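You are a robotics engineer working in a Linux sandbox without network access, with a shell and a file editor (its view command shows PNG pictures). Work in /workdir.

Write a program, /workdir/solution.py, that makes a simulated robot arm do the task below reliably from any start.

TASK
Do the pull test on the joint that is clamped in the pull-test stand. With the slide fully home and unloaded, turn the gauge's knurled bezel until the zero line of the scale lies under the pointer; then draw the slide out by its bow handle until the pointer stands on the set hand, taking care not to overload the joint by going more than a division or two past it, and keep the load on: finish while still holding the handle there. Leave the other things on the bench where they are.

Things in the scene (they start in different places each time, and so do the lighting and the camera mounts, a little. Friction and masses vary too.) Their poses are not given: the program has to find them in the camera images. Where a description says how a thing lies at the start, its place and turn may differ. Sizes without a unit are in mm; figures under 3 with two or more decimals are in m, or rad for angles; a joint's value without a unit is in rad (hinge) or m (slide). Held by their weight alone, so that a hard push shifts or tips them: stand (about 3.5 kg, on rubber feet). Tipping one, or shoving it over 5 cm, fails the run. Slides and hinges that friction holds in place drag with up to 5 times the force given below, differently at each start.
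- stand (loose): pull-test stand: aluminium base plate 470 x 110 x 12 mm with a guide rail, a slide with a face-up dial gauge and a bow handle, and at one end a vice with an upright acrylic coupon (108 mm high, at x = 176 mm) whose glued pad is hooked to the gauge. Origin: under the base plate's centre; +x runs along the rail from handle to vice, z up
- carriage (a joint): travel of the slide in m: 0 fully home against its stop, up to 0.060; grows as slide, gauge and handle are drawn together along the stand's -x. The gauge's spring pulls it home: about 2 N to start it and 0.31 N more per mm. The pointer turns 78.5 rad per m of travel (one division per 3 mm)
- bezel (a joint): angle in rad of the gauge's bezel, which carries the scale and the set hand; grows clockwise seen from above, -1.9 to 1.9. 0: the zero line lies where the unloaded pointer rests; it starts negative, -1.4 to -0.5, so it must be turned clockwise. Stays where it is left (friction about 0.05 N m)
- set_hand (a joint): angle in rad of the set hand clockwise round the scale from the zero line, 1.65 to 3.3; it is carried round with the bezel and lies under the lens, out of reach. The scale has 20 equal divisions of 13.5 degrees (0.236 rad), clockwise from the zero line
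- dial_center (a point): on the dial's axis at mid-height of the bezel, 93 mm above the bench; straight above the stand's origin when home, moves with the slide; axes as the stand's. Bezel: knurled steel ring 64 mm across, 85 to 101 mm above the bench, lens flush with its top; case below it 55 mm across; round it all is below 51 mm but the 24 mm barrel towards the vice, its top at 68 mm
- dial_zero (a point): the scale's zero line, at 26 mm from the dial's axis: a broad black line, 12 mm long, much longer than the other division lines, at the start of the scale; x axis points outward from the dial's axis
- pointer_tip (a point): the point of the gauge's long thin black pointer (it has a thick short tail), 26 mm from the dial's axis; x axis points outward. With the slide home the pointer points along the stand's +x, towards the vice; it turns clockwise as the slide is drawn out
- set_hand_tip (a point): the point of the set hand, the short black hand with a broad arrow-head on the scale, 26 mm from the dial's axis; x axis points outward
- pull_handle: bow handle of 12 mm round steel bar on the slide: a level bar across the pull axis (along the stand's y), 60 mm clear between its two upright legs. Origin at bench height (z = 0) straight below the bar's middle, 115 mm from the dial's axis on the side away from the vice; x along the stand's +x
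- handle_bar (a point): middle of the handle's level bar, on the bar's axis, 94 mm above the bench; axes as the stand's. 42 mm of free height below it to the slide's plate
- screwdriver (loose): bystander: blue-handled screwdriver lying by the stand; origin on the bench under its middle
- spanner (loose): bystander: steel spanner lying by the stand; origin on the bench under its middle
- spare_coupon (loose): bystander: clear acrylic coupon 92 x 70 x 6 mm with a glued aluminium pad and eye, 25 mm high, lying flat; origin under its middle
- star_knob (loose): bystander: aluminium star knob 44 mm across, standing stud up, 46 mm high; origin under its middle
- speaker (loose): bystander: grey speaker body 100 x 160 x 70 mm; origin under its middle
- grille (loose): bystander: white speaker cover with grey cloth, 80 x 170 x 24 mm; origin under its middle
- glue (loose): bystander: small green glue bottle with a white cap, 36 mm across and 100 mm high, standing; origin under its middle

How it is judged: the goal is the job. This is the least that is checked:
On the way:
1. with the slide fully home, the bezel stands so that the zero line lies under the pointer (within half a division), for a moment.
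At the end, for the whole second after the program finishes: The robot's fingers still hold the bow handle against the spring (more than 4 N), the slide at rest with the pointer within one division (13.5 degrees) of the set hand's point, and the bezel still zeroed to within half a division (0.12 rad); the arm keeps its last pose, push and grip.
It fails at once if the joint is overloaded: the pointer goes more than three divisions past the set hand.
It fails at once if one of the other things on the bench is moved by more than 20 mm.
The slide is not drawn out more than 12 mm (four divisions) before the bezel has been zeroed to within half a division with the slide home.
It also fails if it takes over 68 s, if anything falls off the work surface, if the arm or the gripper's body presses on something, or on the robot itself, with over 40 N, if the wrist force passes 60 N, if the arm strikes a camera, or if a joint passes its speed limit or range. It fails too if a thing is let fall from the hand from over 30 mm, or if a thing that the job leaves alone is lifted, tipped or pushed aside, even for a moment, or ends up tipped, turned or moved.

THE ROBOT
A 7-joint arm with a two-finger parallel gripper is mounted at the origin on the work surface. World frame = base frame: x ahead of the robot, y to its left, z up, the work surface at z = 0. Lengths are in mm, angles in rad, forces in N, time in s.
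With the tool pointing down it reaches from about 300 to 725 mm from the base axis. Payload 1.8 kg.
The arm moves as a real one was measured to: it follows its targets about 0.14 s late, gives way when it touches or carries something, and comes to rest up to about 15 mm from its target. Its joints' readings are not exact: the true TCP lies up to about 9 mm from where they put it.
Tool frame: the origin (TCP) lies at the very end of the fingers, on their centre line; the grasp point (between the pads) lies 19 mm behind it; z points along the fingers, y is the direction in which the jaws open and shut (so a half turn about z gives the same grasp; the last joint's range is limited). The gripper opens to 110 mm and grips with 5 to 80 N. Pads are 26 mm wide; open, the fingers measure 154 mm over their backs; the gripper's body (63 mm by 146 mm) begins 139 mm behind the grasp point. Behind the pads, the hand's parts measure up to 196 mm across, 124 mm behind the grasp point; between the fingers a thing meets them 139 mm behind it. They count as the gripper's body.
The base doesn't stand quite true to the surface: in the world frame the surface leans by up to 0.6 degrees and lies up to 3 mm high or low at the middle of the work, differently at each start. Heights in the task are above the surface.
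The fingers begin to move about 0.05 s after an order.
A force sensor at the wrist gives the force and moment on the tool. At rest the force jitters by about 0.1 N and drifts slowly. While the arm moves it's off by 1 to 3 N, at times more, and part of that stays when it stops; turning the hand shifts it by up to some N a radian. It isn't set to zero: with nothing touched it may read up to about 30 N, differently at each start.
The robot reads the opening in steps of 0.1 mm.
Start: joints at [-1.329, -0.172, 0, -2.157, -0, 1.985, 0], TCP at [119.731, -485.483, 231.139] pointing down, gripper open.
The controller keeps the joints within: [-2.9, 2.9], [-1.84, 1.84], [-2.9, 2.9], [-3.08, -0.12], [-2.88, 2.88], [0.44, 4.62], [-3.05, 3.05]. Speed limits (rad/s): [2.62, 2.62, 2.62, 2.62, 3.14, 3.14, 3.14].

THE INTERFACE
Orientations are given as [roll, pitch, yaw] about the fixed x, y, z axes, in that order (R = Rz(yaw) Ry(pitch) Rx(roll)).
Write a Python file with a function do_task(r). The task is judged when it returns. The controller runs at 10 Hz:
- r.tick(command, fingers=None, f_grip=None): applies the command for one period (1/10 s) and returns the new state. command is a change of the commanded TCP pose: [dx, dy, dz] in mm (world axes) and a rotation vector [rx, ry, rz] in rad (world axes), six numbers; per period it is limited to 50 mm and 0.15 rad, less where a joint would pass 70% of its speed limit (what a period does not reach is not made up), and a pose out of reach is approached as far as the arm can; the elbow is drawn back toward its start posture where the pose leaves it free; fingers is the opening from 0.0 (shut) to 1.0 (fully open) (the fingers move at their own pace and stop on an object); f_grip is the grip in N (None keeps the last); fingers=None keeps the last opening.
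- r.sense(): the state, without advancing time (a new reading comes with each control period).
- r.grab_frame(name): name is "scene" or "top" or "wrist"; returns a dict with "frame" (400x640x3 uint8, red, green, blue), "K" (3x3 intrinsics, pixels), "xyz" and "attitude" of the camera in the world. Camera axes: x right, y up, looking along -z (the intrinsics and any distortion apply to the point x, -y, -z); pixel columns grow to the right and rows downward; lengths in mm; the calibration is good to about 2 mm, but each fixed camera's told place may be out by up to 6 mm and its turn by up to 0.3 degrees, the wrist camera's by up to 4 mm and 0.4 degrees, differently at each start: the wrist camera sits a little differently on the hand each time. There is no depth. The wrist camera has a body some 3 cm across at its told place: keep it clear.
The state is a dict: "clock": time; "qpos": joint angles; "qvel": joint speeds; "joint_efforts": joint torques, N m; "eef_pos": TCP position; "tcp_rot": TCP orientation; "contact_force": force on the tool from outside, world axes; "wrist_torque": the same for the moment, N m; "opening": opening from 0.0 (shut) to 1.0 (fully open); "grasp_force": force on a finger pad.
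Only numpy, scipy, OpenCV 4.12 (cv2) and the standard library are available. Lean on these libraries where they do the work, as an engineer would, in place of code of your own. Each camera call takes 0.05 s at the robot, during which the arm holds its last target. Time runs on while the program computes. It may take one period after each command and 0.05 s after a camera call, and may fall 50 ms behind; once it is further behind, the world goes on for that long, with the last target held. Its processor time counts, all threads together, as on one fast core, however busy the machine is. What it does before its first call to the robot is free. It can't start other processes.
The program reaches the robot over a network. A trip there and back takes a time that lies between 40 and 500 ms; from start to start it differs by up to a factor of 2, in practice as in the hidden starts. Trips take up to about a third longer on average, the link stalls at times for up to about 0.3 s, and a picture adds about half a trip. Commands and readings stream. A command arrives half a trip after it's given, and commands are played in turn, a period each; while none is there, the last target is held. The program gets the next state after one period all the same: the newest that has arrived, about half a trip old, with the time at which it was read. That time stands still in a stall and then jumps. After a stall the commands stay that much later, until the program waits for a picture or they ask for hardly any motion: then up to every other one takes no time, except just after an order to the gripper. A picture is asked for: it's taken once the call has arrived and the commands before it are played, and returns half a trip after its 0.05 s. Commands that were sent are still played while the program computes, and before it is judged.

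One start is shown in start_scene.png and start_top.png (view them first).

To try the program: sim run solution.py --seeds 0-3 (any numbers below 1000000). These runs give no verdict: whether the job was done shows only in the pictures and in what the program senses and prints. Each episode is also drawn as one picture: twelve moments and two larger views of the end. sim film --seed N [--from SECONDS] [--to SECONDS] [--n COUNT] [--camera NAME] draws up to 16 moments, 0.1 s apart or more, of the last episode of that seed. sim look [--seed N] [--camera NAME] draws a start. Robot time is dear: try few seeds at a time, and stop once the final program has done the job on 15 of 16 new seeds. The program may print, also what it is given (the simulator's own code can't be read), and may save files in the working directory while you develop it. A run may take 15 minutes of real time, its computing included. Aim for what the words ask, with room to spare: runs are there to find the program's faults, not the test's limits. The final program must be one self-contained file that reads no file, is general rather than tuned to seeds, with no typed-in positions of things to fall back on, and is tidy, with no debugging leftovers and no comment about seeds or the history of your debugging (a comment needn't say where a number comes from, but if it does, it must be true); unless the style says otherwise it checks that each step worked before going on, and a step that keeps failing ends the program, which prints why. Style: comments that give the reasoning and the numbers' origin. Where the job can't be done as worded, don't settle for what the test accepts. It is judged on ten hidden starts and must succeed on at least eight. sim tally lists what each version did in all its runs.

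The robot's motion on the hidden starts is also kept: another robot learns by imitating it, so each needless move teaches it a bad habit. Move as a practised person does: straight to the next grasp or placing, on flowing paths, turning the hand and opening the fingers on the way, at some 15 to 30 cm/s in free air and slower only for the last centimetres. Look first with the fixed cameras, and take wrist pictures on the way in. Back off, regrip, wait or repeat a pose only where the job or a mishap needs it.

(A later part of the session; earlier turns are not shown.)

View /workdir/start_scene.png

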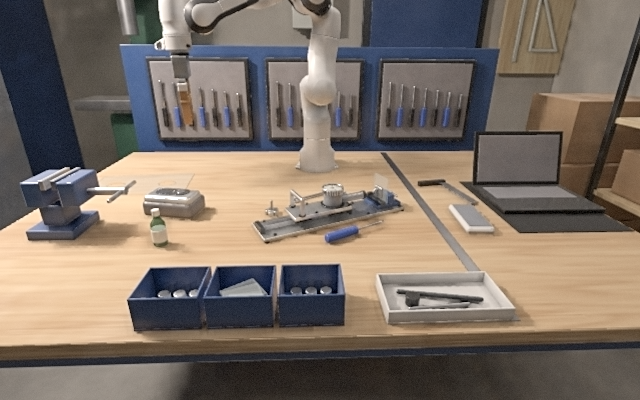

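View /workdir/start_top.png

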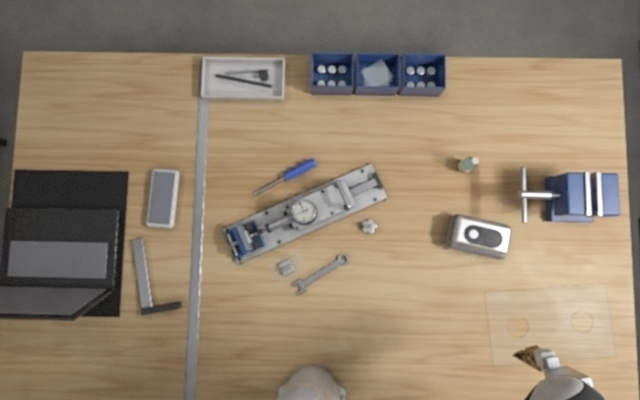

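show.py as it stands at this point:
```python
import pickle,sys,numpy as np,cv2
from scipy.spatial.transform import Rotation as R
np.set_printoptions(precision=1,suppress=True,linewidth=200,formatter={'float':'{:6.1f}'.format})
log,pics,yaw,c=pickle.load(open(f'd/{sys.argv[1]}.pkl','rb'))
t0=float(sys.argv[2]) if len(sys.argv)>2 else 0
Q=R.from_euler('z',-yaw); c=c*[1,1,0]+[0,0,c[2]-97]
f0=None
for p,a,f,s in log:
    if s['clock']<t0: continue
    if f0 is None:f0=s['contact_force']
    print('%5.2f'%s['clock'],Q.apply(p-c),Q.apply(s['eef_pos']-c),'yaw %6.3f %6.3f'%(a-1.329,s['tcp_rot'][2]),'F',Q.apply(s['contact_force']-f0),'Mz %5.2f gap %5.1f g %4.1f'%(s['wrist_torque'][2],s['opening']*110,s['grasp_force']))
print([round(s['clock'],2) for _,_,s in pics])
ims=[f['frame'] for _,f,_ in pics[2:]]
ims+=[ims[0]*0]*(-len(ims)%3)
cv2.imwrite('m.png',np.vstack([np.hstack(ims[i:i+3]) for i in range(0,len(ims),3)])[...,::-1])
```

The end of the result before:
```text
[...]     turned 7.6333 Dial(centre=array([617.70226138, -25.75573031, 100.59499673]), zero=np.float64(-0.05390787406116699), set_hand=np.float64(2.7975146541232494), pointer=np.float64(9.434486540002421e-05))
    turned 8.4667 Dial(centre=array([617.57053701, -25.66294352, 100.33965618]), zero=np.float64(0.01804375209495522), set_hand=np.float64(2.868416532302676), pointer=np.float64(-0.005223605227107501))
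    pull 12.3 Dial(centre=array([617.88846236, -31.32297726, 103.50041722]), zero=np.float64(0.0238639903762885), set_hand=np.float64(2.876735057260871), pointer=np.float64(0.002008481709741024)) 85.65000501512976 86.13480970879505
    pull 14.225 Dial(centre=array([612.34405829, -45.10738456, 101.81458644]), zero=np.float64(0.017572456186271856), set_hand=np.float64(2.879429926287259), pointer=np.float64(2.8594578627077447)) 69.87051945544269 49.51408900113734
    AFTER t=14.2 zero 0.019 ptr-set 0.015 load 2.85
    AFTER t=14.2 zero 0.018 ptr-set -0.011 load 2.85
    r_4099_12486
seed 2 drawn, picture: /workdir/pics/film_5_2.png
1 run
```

```bash
cd /workdir; python3 show.py r_4099_12486 3
```

View /workdir/m.png

View /workdir/pics/film_5_2.png

```text
 3.02 [ -98.0   47.0  197.7] [-161.0   90.0  208.6] yaw  0.235  0.014 F [   0.0    0.0    0.0] Mz -0.00 gap 110.0 g  0.0
 3.11 [ -73.6   34.9  192.2] [-138.8   79.1  205.5] yaw  0.312  0.082 F [   1.6    0.4    0.1] Mz  0.00 gap 110.0 g  0.0
 3.21 [ -49.9   23.0  185.2] [-115.8   67.7  201.7] yaw  0.387  0.155 F [  -1.1    0.5    0.1] Mz -0.01 gap 110.0 g  0.0
 3.32 [ -29.0   12.6  176.8] [ -91.0   55.1  196.8] yaw  0.455  0.237 F [  -0.7   -0.9    0.3] Mz -0.00 gap 110.0 g  0.0
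 3.42 [ -13.5    4.9  167.0] [ -67.8   43.5  191.3] yaw  0.510  0.312 F [   0.6    0.8    1.3] Mz -0.01 gap 110.0 g  0.0
 3.51 [  -4.9    0.5  157.1] [ -47.2   33.3  184.8] yaw  0.548  0.378 F [   2.3   -0.3    2.1] Mz -0.01 gap 110.0 g  0.0
 3.62 [  -2.3   -0.7  149.8] [ -25.5   22.6  174.9] yaw  0.569  0.446 F [  -0.5    0.9    0.8] Mz -0.01 gap 110.0 g  0.0
 3.72 [  -2.1   -0.9  146.8] [ -10.0   15.3  163.9] yaw  0.578  0.496 F [   0.6   -0.2    1.2] Mz -0.01 gap 110.0 g  0.0
 3.82 [  -2.0   -0.9  146.5] [  -1.0   10.8  152.8] yaw  0.579  0.530 F [   2.0    0.6    0.6] Mz -0.01 gap 110.0 g  0.0
 4.20 [  -2.0   -0.9  146.1] [  -1.3    4.9  141.3] yaw  0.579  0.561 F [   0.4    0.8    0.4] Mz -0.02 gap 110.0 g  0.0
 4.30 [  -1.6   -0.7  142.7] [  -1.0    4.1  142.1] yaw  0.579  0.562 F [   0.6    0.3    0.2] Mz -0.01 gap 109.9 g  0.0
 4.40 [  -1.0   -0.4  135.0] [  -1.2    3.8  142.1] yaw  0.579  0.563 F [   0.5    0.8    0.0] Mz -0.01 gap 109.4 g  0.0
 4.49 [  -0.4   -0.2  124.4] [  -1.5    3.8  141.6] yaw  0.579  0.563 F [   0.9    1.0    0.7] Mz -0.00 gap 108.0 g  0.0
 4.60 [  -0.2   -0.1  113.3] [  -1.2    2.8  139.5] yaw  0.579  0.564 F [   0.5    0.6    1.4] Mz -0.01 gap 105.1 g  0.0
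 4.67 [  -0.0   -0.0  102.2] [  -0.4    1.7  135.6] yaw  0.579  0.564 F [   0.5    0.6    2.0] Mz -0.01 gap 103.2 g  0.0
 4.73 [  -0.1   -0.4   91.5] [   0.3    1.1  130.7] yaw  0.579  0.565 F [   0.5   -0.5    2.2] Mz -0.01 gap 100.9 g  0.0
 4.90 [  -0.3   -0.7   83.8] [   1.6    1.2  111.1] yaw  0.579  0.566 F [   0.2    0.6   -0.5] Mz -0.01 gap  96.9 g  0.0
 4.99 [  -0.7   -1.0   80.3] [   1.9    2.1  102.4] yaw  0.579  0.566 F [  -0.1    1.1   -2.1] Mz -0.01 gap  96.8 g  0.0
 5.10 [  -1.1   -1.4   79.9] [   2.1    1.6   96.3] yaw  0.579  0.565 F [   0.2   -0.3   -0.6] Mz -0.01 gap  93.9 g  0.0
 5.18 [  -1.9   -2.0   80.0] [   1.9    0.8   91.8] yaw  0.579  0.564 F [   0.1    0.4   -0.3] Mz -0.01 gap  91.6 g  0.0
 5.30 [  -2.3   -2.2   80.0] [   1.3    0.5   85.1] yaw  0.579  0.564 F [   0.7    0.9   -0.8] Mz -0.01 gap  90.3 g  0.0
 5.40 [  -2.6   -2.3   80.0] [   0.6    0.5   80.7] yaw  0.579  0.564 F [   1.1    1.3   -0.3] Mz -0.01 gap  90.1 g  0.0
 5.47 [  -2.7   -2.4   80.0] [  -0.0    0.2   79.2] yaw  0.579  0.564 F [   0.5    0.7   -0.1] Mz -0.01 gap  88.1 g  0.0
 5.58 [  -2.7   -2.4   80.0] [  -1.5   -0.5   78.5] yaw  0.579  0.565 F [   0.9    1.4    0.6] Mz -0.02 gap  82.2 g  0.0
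 5.70 [  -2.7   -2.4   80.0] [  -2.8   -1.1   78.2] yaw  0.579  0.566 F [   0.5    0.4    0.5] Mz -0.01 gap  75.4 g  0.0
 5.78 [  -2.7   -2.4   80.0] [  -3.4   -1.4   78.0] yaw  0.579  0.567 F [   2.0    2.5    1.3] Mz -0.05 gap  69.4 g  1.5
 5.90 [  -2.7   -2.4   80.0] [  -1.2    0.2   77.6] yaw  0.579  0.570 F [   0.7    2.2    1.0] Mz  0.02 gap  64.7 g  0.7
 6.00 [  -2.7   -2.4   80.0] [  -0.8    0.8   77.3] yaw  0.579  0.572 F [   0.9    4.5    5.2] Mz -0.00 gap  61.0 g 27.6
 6.10 [  -2.7   -2.4   80.0] [  -0.8    0.8   77.4] yaw  0.579  0.572 F [   1.1    4.2    4.6] Mz  0.00 gap  60.6 g 40.0
 6.20 [  -2.7   -2.4   80.0] [  -0.8    0.9   77.3] yaw  0.572  0.572 F [   1.4    3.6    4.4] Mz -0.00 gap  60.6 g 40.0
 6.30 [  -2.7   -2.4   80.0] [  -0.8    0.9   77.3] yaw  0.518  0.572 F [   1.4    3.2    4.2] Mz -0.01 gap  60.6 g 40.0
 6.39 [  -2.7   -2.4   80.0] [  -0.8    0.9   77.3] yaw  0.418  0.572 F [   1.4    3.1    4.1] Mz  0.01 gap  60.6 g 40.0
 6.49 [  -2.7   -2.4   80.0] [  -0.8    0.9   77.3] yaw  0.311  0.570 F [   1.5    2.8    4.3] Mz  0.04 gap  60.6 g 40.0
 6.60 [  -2.7   -2.4   80.0] [  -0.8    1.0   77.3] yaw  0.204  0.558 F [   1.1    2.7    3.6] Mz  0.04 gap  60.6 g 40.0
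 6.70 [  -2.7   -2.4   80.0] [  -0.7    1.1   77.3] yaw  0.097  0.504 F [   2.7    2.4    3.1] Mz  0.05 gap  60.6 g 40.0
 6.80 [  -2.7   -2.4   80.0] [  -0.6    1.1   77.3] yaw -0.010  0.418 F [   2.9    1.7    3.9] Mz  0.05 gap  60.6 g 40.0
 6.89 [  -2.7   -2.4   80.0] [  -0.5    1.2   77.4] yaw -0.117  0.328 F [   1.4    2.6    5.4] Mz  0.05 gap  60.6 g 40.0
 7.00 [  -2.7   -2.4   80.0] [  -0.3    1.3   77.4] yaw -0.217  0.216 F [   1.6    2.1    4.2] Mz  0.05 gap  60.6 g 40.0
 7.08 [  -2.7   -2.4   80.0] [  -0.2    1.4   77.4] yaw -0.271  0.127 F [   1.7    3.3    4.7] Mz  0.06 gap  60.6 g 40.0
 7.19 [  -2.7   -2.4   80.0] [   0.0    1.5   77.4] yaw -0.278  0.012 F [   1.5    2.3    4.0] Mz  0.06 gap  60.6 g 40.0
 7.30 [  -2.7   -2.4   80.0] [   0.2    1.6   77.4] yaw -0.278 -0.100 F [   1.4    2.2    4.6] Mz  0.06 gap  60.6 g 40.0
 7.37 [  -2.7   -2.4   80.0] [   0.3    1.6   77.4] yaw -0.278 -0.157 F [   1.3    3.2    4.0] Mz  0.06 gap  60.6 g 40.0
 7.75 [  -2.7   -2.4   80.0] [   0.5    1.6   77.4] yaw -0.281 -0.253 F [   1.3    2.9    3.3] Mz  0.06 gap  60.6 g 40.0
 7.85 [  -2.7   -2.4   80.0] [   0.5    1.6   77.4] yaw -0.305 -0.256 F [   1.3    2.9    3.5] Mz  0.06 gap  60.6 g 40.0
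 7.93 [  -2.7   -2.4   80.0] [   0.5    1.6   77.4] yaw -0.329 -0.259 F [   1.1    2.9    3.6] Mz  0.06 gap  60.6 g 40.0
 8.05 [  -2.7   -2.4   80.0] [   0.5    1.6   77.4] yaw -0.332 -0.277 F [   1.6    2.8    4.0] Mz  0.06 gap  60.6 g 40.0
 8.15 [  -2.7   -2.4   80.0] [   0.6    1.6   77.4] yaw -0.332 -0.294 F [   1.2    2.5    3.9] Mz  0.06 gap  60.6 g 40.0
 8.25 [  -2.7   -2.4   80.0] [   0.6    1.6   77.4] yaw -0.332 -0.304 F [   1.4    3.0    3.6] Mz  0.06 gap  60.6 g 40.0
 8.56 [  -2.7   -2.4   80.0] [   0.6    1.6   77.4] yaw -0.332 -0.310 F [   1.3    2.7    3.5] Mz  0.06 gap  60.6 g 40.0
 8.67 [  -2.7   -2.4   80.0] [   0.5    1.5   77.4] yaw -0.332 -0.311 F [   1.2    0.6   -0.6] Mz  0.00 gap  67.4 g  0.0
 8.78 [  -2.7   -2.4   80.0] [  -1.3   -0.2   77.6] yaw -0.332 -0.314 F [  -0.0    0.3    0.1] Mz  0.01 gap  85.7 g  0.0
 8.88 [  -2.7   -2.4   80.7] [  -3.0   -1.2   77.7] yaw -0.332 -0.317 F [   0.1    0.1   -0.0] Mz  0.01 gap  87.8 g  0.0
 8.97 [  -2.7   -2.4   86.3] [  -3.6   -1.5   77.7] yaw -0.333 -0.318 F [   0.4    0.3   -0.1] Mz  0.00 gap  88.0 g  0.0
 9.06 [  -3.3   -2.4   98.9] [  -3.7   -1.6   77.7] yaw -0.336 -0.318 F [   0.5    0.4    0.2] Mz  0.01 gap  88.0 g  0.0
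 9.17 [  -8.7   -2.4  115.4] [  -3.9   -1.8   78.0] yaw -0.340 -0.319 F [   0.3    0.3   -0.7] Mz  0.02 gap  88.0 g  0.0
 9.27 [ -22.3   -2.4  127.2] [  -3.3   -3.4   81.5] yaw -0.343 -0.326 F [   0.8    0.2   -1.8] Mz  0.01 gap  88.0 g  0.0
 9.35 [ -39.4   -2.4  133.5] [  -3.3   -5.1   89.0] yaw -0.347 -0.336 F [   2.1   -0.4    0.2] Mz  0.01 gap  88.0 g  0.0
 9.47 [ -57.3   -2.4  137.0] [  -9.5   -7.2  105.8] yaw -0.351 -0.344 F [   2.7   -0.4   -0.1] Mz  0.00 gap  88.0 g  0.0
 9.57 [ -75.4   -2.4  138.8] [ -22.6  -10.1  119.9] yaw -0.354 -0.348 F [   0.7   -1.4   -0.1] Mz  0.02 gap  88.0 g  0.0
 9.62 [ -93.6   -2.4  139.0] [ -30.0  -11.6  124.8] yaw -0.358 -0.350 F [   0.4    0.3    0.1] Mz  0.01 gap  88.0 g  0.0
 9.76 [-111.1   -2.4  137.5] [ -59.7  -14.7  134.2] yaw -0.362 -0.357 F [  -1.6    0.1   -0.2] Mz -0.00 gap  88.0 g  0.0
 9.88 [-123.1   -2.4  133.8] [ -81.0  -14.6  135.0] yaw -0.364 -0.364 F [  -0.3    0.8    0.3] Mz  0.01 gap  88.0 g  0.0
 9.97 [-126.5   -2.4  129.6] [ -91.4  -13.3  133.6] yaw -0.365 -0.366 F [   0.3   -0.1    1.4] Mz  0.02 gap  88.0 g  0.0
10.07 [-126.6   -2.4  128.9] [-102.0  -12.2  131.5] yaw -0.366 -0.366 F [   0.3    0.3    2.0] Mz  0.01 gap  88.0 g  0.0
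10.16 [-126.5   -2.4  128.5] [-115.1  -11.4  129.2] yaw -0.366 -0.368 F [   0.1    0.6    0.6] Mz  0.01 gap  88.0 g  0.0
10.28 [-125.7   -2.4  125.2] [-129.2   -9.8  126.0] yaw -0.366 -0.373 F [  -1.8    0.0   -0.2] Mz  0.02 gap  88.0 g  0.0
10.37 [-123.8   -2.4  117.8] [-134.2   -8.3  124.1] yaw -0.366 -0.375 F [  -1.2    0.5    0.2] Mz  0.02 gap  87.9 g  0.0
10.47 [-121.2   -2.4  107.6] [-133.9   -7.2  123.2] yaw -0.366 -0.374 F [  -0.1    0.6    0.1] Mz  0.01 gap  86.5 g  0.0
10.57 [-118.4   -2.4   96.9] [-130.5   -5.9  122.3] yaw -0.366 -0.370 F [   0.6    0.2    0.1] Mz  0.01 gap  82.0 g  0.0
10.67 [-114.3   -1.2   87.1] [-127.3   -4.5  120.1] yaw -0.366 -0.367 F [   0.7   -0.0    0.1] Mz  0.01 gap  76.2 g  0.0
10.78 [-111.3   -0.3   80.0] [-124.1   -3.2  114.3] yaw -0.366 -0.367 F [   0.6    0.1    0.9] Mz  0.01 gap  66.4 g  0.0
10.87 [-109.8    0.3   76.8] [-121.4   -2.2  106.2] yaw -0.366 -0.369 F [  -0.4    0.3    1.0] Mz  0.01 gap  58.5 g  0.0
10.97 [-109.0    0.8   76.6] [-118.2   -1.0   95.4] yaw -0.366 -0.370 F [   0.9    0.8    0.2] Mz  0.01 gap  50.1 g  0.0
11.07 [-107.9    1.2   76.8] [-114.6    0.4   84.0] yaw -0.366 -0.369 F [   0.5    0.2    0.7] Mz  0.01 gap  44.2 g  0.0
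11.17 [-107.5    1.1   76.9] [-112.2    1.5   77.0] yaw -0.366 -0.368 F [   0.8    1.1   -0.4] Mz  0.01 gap  42.5 g  0.0
11.26 [-107.2    0.8   76.9] [-110.6    2.0   73.6] yaw -0.366 -0.367 F [   0.6    0.4   -0.4] Mz  0.01 gap  41.9 g  0.0
11.38 [-107.2    0.4   77.3] [-109.5    2.0   73.2] yaw -0.366 -0.365 F [  -0.1    0.3    0.1] Mz  0.00 gap  38.0 g  0.0
11.47 [-107.2    0.4   77.3] [-108.8    1.7   73.3] yaw -0.366 -0.364 F [   0.0    0.6    0.5] Mz  0.02 gap  30.0 g  0.0
11.56 [-107.2    0.4   77.3] [-108.4    1.6   73.3] yaw -0.366 -0.364 F [   0.3    0.3    0.3] Mz  0.01 gap  23.9 g  0.0
11.68 [-107.2    0.4   77.3] [-108.3    1.5   73.4] yaw -0.366 -0.364 F [  -3.7    1.2   -1.5] Mz  0.08 gap  14.8 g  2.7
11.78 [-107.2    0.4   77.3] [-111.0    1.4   73.2] yaw -0.366 -0.369 F [   1.0    0.8   -1.1] Mz  0.03 gap  10.4 g  3.8
11.87 [-107.2    0.4   77.3] [-110.8    1.4   73.2] yaw -0.366 -0.369 F [  -0.6    0.3   -1.2] Mz  0.09 gap   8.4 g 40.0
11.97 [-107.2    0.4   77.3] [-110.8    1.4   73.2] yaw -0.366 -0.369 F [  -0.9    0.5   -1.4] Mz  0.07 gap   8.4 g 40.0
12.40 [-107.3    0.4   77.3] [-110.8    1.4   73.2] yaw -0.366 -0.370 F [  -1.2   -0.0   -1.9] Mz  0.06 gap   8.4 g 40.0
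12.49 [-108.4    0.4   77.3] [-110.8    1.4   73.2] yaw -0.366 -0.370 F [  -1.4   -0.1   -2.0] Mz  0.07 gap   8.4 g 40.0
12.60 [-111.0    0.4   77.3] [-110.8    1.4   73.2] yaw -0.366 -0.370 F [  -1.1    0.0   -2.3] Mz  0.06 gap   8.4 g 40.0
12.70 [-114.5    0.4   77.3] [-110.8    1.4   73.2] yaw -0.366 -0.370 F [  -0.6   -0.4   -2.1] Mz  0.04 gap   8.4 g 40.0
12.80 [-118.1    0.4   77.3] [-110.9    1.4   73.2] yaw -0.366 -0.371 F [   1.2   -0.4   -2.5] Mz  0.02 gap   8.4 g 40.0
12.90 [-121.8    0.4   77.3] [-111.0    1.4   73.2] yaw -0.366 -0.370 F [   2.6   -0.2   -2.5] Mz -0.01 gap   8.4 g 40.0
13.00 [-125.5    0.4   77.3] [-111.4    1.3   73.2] yaw -0.366 -0.369 F [   3.2   -0.1   -2.3] Mz  0.00 gap   8.4 g 40.0
13.10 [-129.1    0.4   77.3] [-112.8    1.2   73.2] yaw -0.366 -0.368 F [   4.1    1.5   -0.1] Mz  0.11 gap   8.4 g 40.0
13.18 [-132.8    0.4   77.3] [-114.5    1.3   73.1] yaw -0.366 -0.367 F [   4.0    1.3   -0.3] Mz  0.10 gap   8.4 g 40.0
13.30 [-136.5    0.4   77.3] [-117.2    1.3   73.1] yaw -0.366 -0.367 F [   5.4    1.9    0.1] Mz  0.07 gap   8.4 g 40.0
13.39 [-140.0    0.4   77.3] [-119.2    1.2   73.1] yaw -0.366 -0.367 F [   5.9    0.7   -1.3] Mz  0.05 gap   8.4 g 40.0
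13.49 [-142.5    0.4   77.3] [-121.3    1.2   73.1] yaw -0.366 -0.367 F [   6.3    0.8   -1.9] Mz  0.02 gap   8.4 g 40.0
13.60 [-143.6    0.4   77.3] [-123.5    1.2   73.2] yaw -0.366 -0.367 F [   6.2    0.7   -2.4] Mz -0.01 gap   8.4 g 40.0
13.70 [-143.8    0.4   77.3] [-125.2    1.2   73.1] yaw -0.366 -0.367 F [   6.8    0.2   -2.7] Mz -0.02 gap   8.4 g 40.0
13.80 [-143.8    0.4   77.3] [-126.3    1.2   73.1] yaw -0.366 -0.367 F [   7.1    0.3   -2.5] Mz -0.02 gap   8.4 g 40.0
13.90 [-143.8    0.4   77.3] [-126.6    1.2   73.1] yaw -0.366 -0.367 F [   7.5    0.0   -2.6] Mz -0.03 gap   8.4 g 40.0
13.98 [-143.8    0.4   77.3] [-126.6    1.2   73.1] yaw -0.366 -0.367 F [   7.1    0.2   -2.7] Mz -0.03 gap   8.4 g 40.0
14.57 [-143.8    0.4   77.3] [-126.6    1.2   73.1] yaw -0.366 -0.367 F [   7.1    0.0   -2.7] Mz -0.01 gap   8.4 g 40.0
14.68 [-143.8    0.4   77.3] [-126.6    1.2   73.1] yaw -0.366 -0.367 F [   7.0    0.2   -2.8] Mz -0.02 gap   8.4 g 40.0
14.78 [-143.8    0.4   77.3] [-126.6    1.2   73.1] yaw -0.366 -0.367 F [   6.9    0.3   -2.9] Mz -0.01 gap   8.4 g 40.0
14.88 [-143.8    0.4   77.3] [-126.5    1.2   73.1] yaw -0.366 -0.367 F [   6.9    0.3   -2.9] Mz -0.01 gap   8.4 g 40.0
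14.97 [-143.8    0.4   77.3] [-126.5    1.2   73.2] yaw -0.366 -0.367 F [   6.6    0.2   -2.7] Mz -0.02 gap   8.4 g 40.0
15.08 [-143.8    0.4   77.3] [-126.5    1.2   73.2] yaw -0.366 -0.368 F [   6.8    0.4   -2.7] Mz -0.01 gap   8.4 g 40.0
15.18 [-143.8    0.4   77.3] [-126.5    1.2   73.2] yaw -0.366 -0.368 F [   7.0    0.3   -2.7] Mz -0.01 gap   8.4 g 40.0
15.28 [-143.8    0.4   77.3] [-126.5    1.2   73.2] yaw -0.366 -0.368 F [   6.8    0.5   -2.6] Mz -0.01 gap   8.4 g 40.0
15.38 [-143.8    0.4   77.3] [-126.5    1.2   73.2] yaw -0.366 -0.368 F [   7.0    0.4   -2.8] Mz -0.00 gap   8.4 g 40.0
[0.24, 0.45, 4.03, 7.63, 8.47, 12.3, 14.22, 14.43, 15.62]
```

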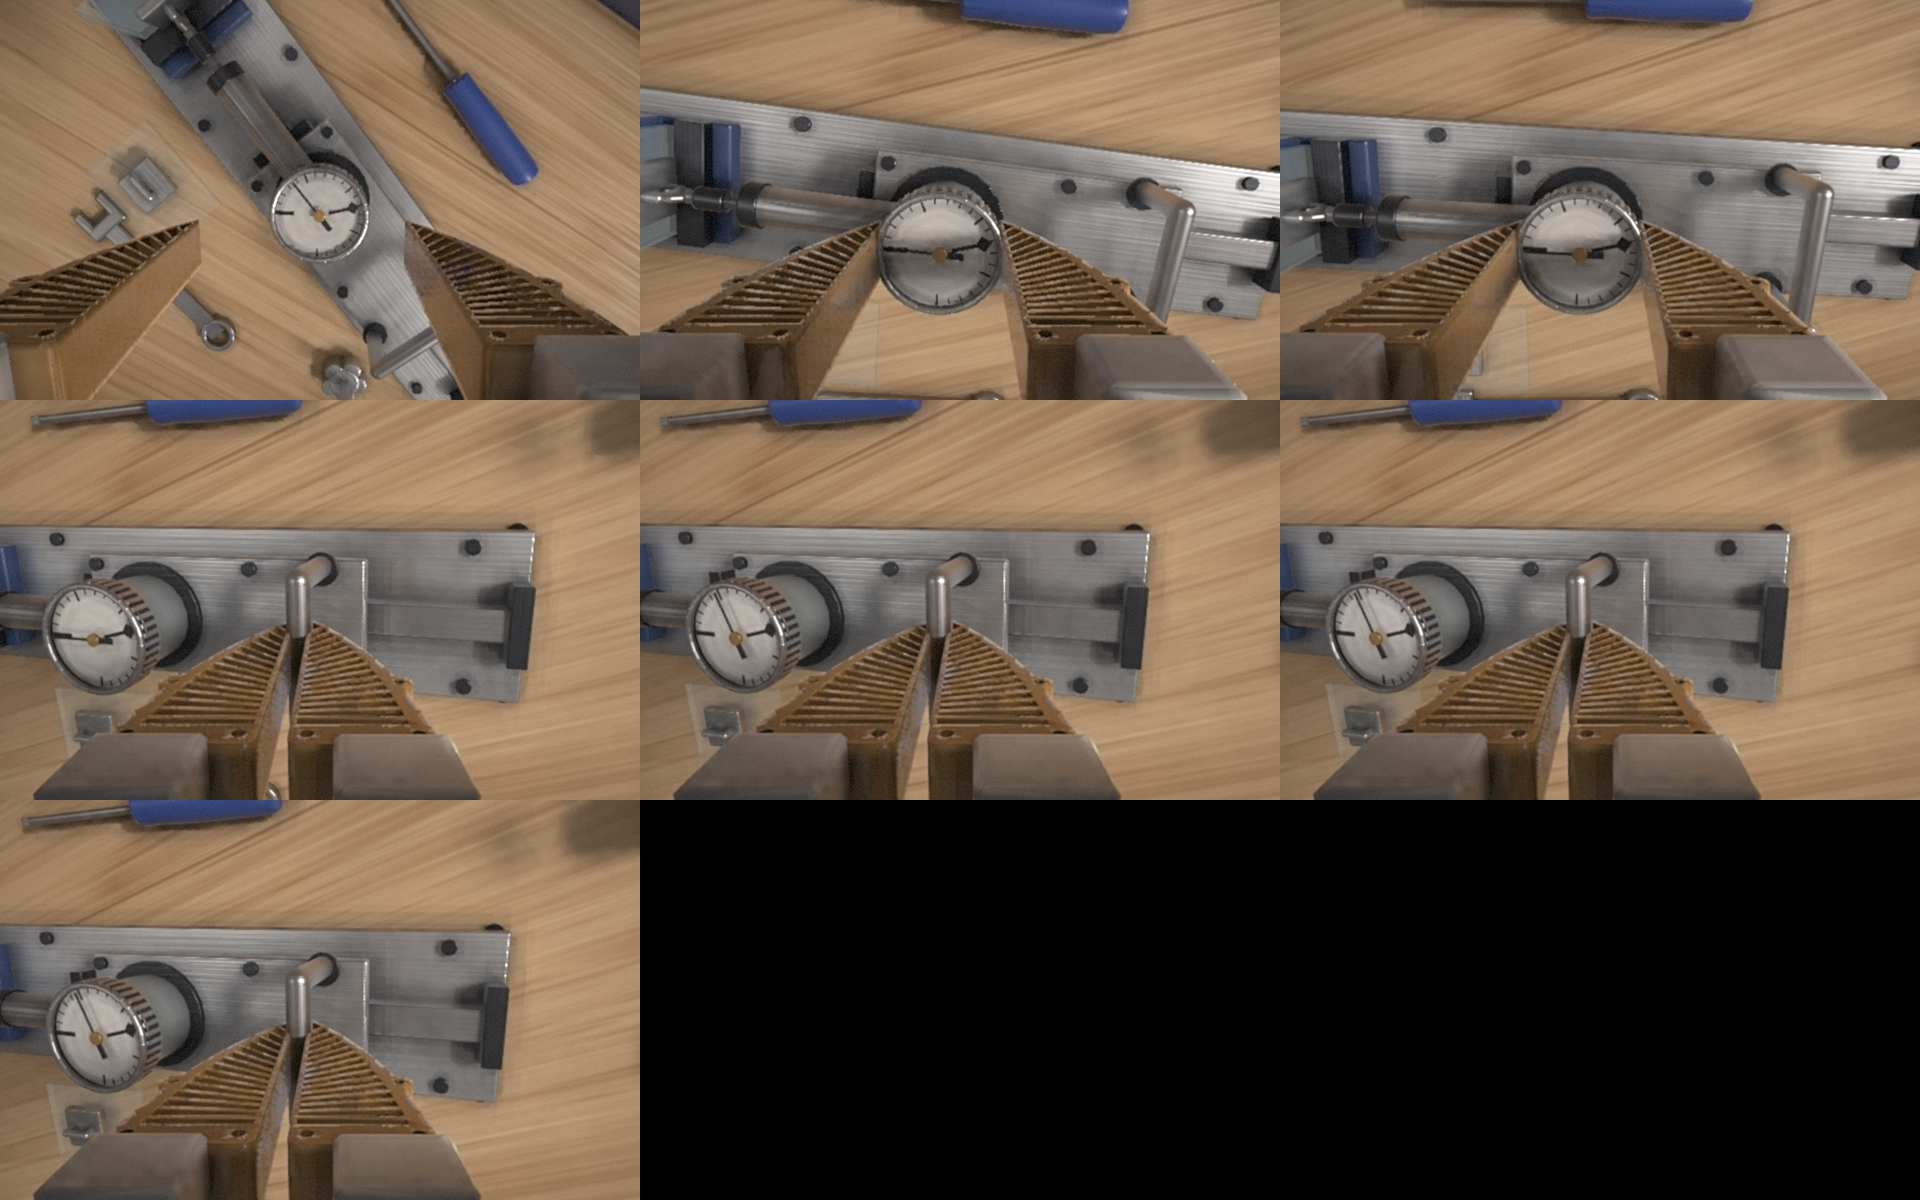

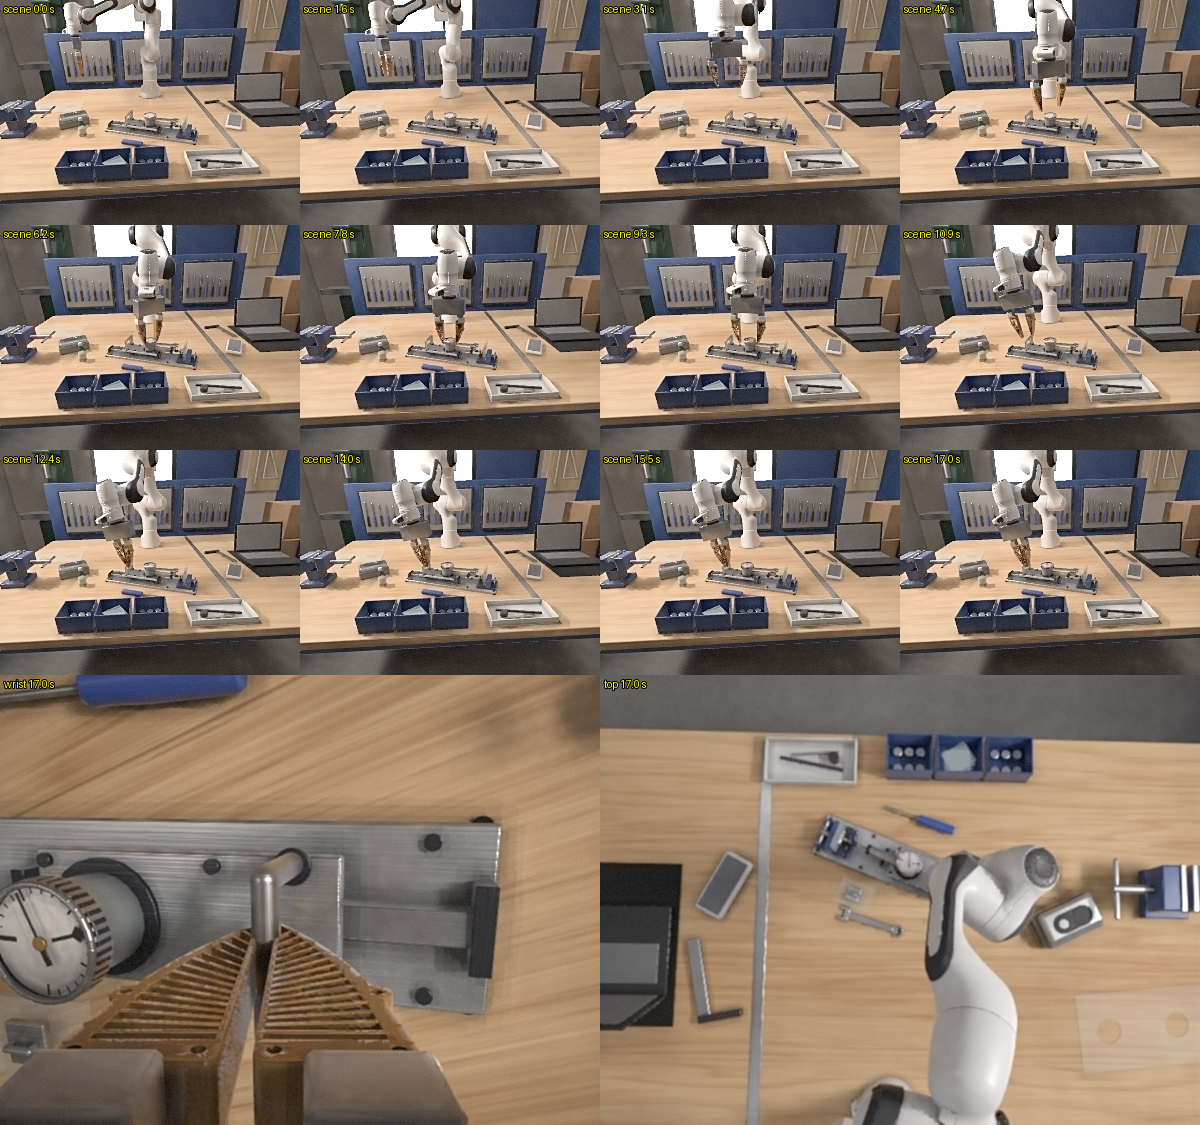

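```bash
cd /workdir; cat > t8.py <<'E'
import numpy as np,itertools
from collections import deque
def sim(dist,ka,delay,k,N,G,vmax):
    x=0;c=0;hist=[0]*20;xs=[];sent=deque([0]*N,maxlen=N);done=None
    for t in range(120):
        left=dist-x
        if done is None and left<.4 and abs(sum(list(sent)[-3:]))<1.: done=t
        step=0 if done else np.clip(k*(left-G*sum(sent)),-vmax,min(vmax,max(sent[-1],0)+2))
        sent.append(step);c+=step;hist.append(c)
        ce=np.mean(hist[-delay-1:len(hist)-delay+1])
        f=ka*(ce-x)-2-.31*x
        if abs(f)>2.5: x=max(0,x+.85*(f-np.sign(f)*2.5)/(ka+.31))
        xs.append(x)
    return done or 999,max(xs)-dist,x-dist
for k,N,G,vmax in [(.5,6,.6,7),(.5,5,.6,7),(.5,4,.6,7),(.4,4,.6,7),(.35,4,.5,7),(.3,3,.5,7),(.6,5,.5,7),(.8,5,.55,7)]:
    print(k,N,G,[ '%d/%.1f'%sim(36,ka,d,k,N,G,vmax)[:2] for ka in(.35,.45,.8) for d in (2,3,5,7)])
E
python3 t8.py
```

```text
0.5 6 0.6 ['55/-0.2', '51/-0.2', '42/-0.2', '25/0.3', '48/-0.3', '44/-0.3', '35/-0.2', '21/1.6', '41/-0.4', '36/-0.4', '24/-0.2', '32/5.8']
0.5 5 0.6 ['47/-0.3', '42/-0.3', '33/-0.1', '21/3.2', '42/-0.2', '39/-0.2', '27/-0.1', '19/5.4', '36/-0.2', '32/-0.2', '16/0.3', '16/10.3']
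0.5 4 0.6 ['40/-0.3', '36/-0.2', '22/0.3', '20/6.6', '35/-0.3', '31/-0.2', '18/1.3', '19/9.2', '28/-0.4', '24/-0.2', '15/4.4', '49/14.5']
0.4 4 0.6 ['43/-0.3', '39/-0.2', '25/0.0', '21/5.4', '38/-0.3', '34/-0.2', '20/0.6', '19/8.0', '31/-0.3', '26/-0.2', '15/3.4', '17/13.4']
0.35 4 0.5 ['42/-0.3', '37/-0.3', '23/0.3', '21/6.2', '37/-0.3', '32/-0.2', '19/1.3', '19/8.9', '30/-0.3', '25/-0.2', '15/4.5', '17/14.6']
0.3 3 0.5 ['39/-0.3', '34/-0.2', '21/1.3', '21/7.6', '34/-0.3', '29/-0.2', '19/2.7', '20/10.4', '27/-0.3', '21/-0.1', '16/6.4', '17/16.3']
0.6 5 0.5 ['38/-0.4', '35/-0.3', '25/-0.1', '20/5.9', '37/-0.2', '33/-0.1', '18/0.1', '18/8.3', '35/-0.1', '32/-0.1', '28/3.7', '46/13.8']
0.8 5 0.55 ['37/-0.4', '34/-0.4', '26/-0.1', '20/5.5', '36/-0.3', '33/-0.3', '22/-0.0', '18/7.6', '36/-0.3', '24/-0.1', '28/2.9', '47/13.0']
```

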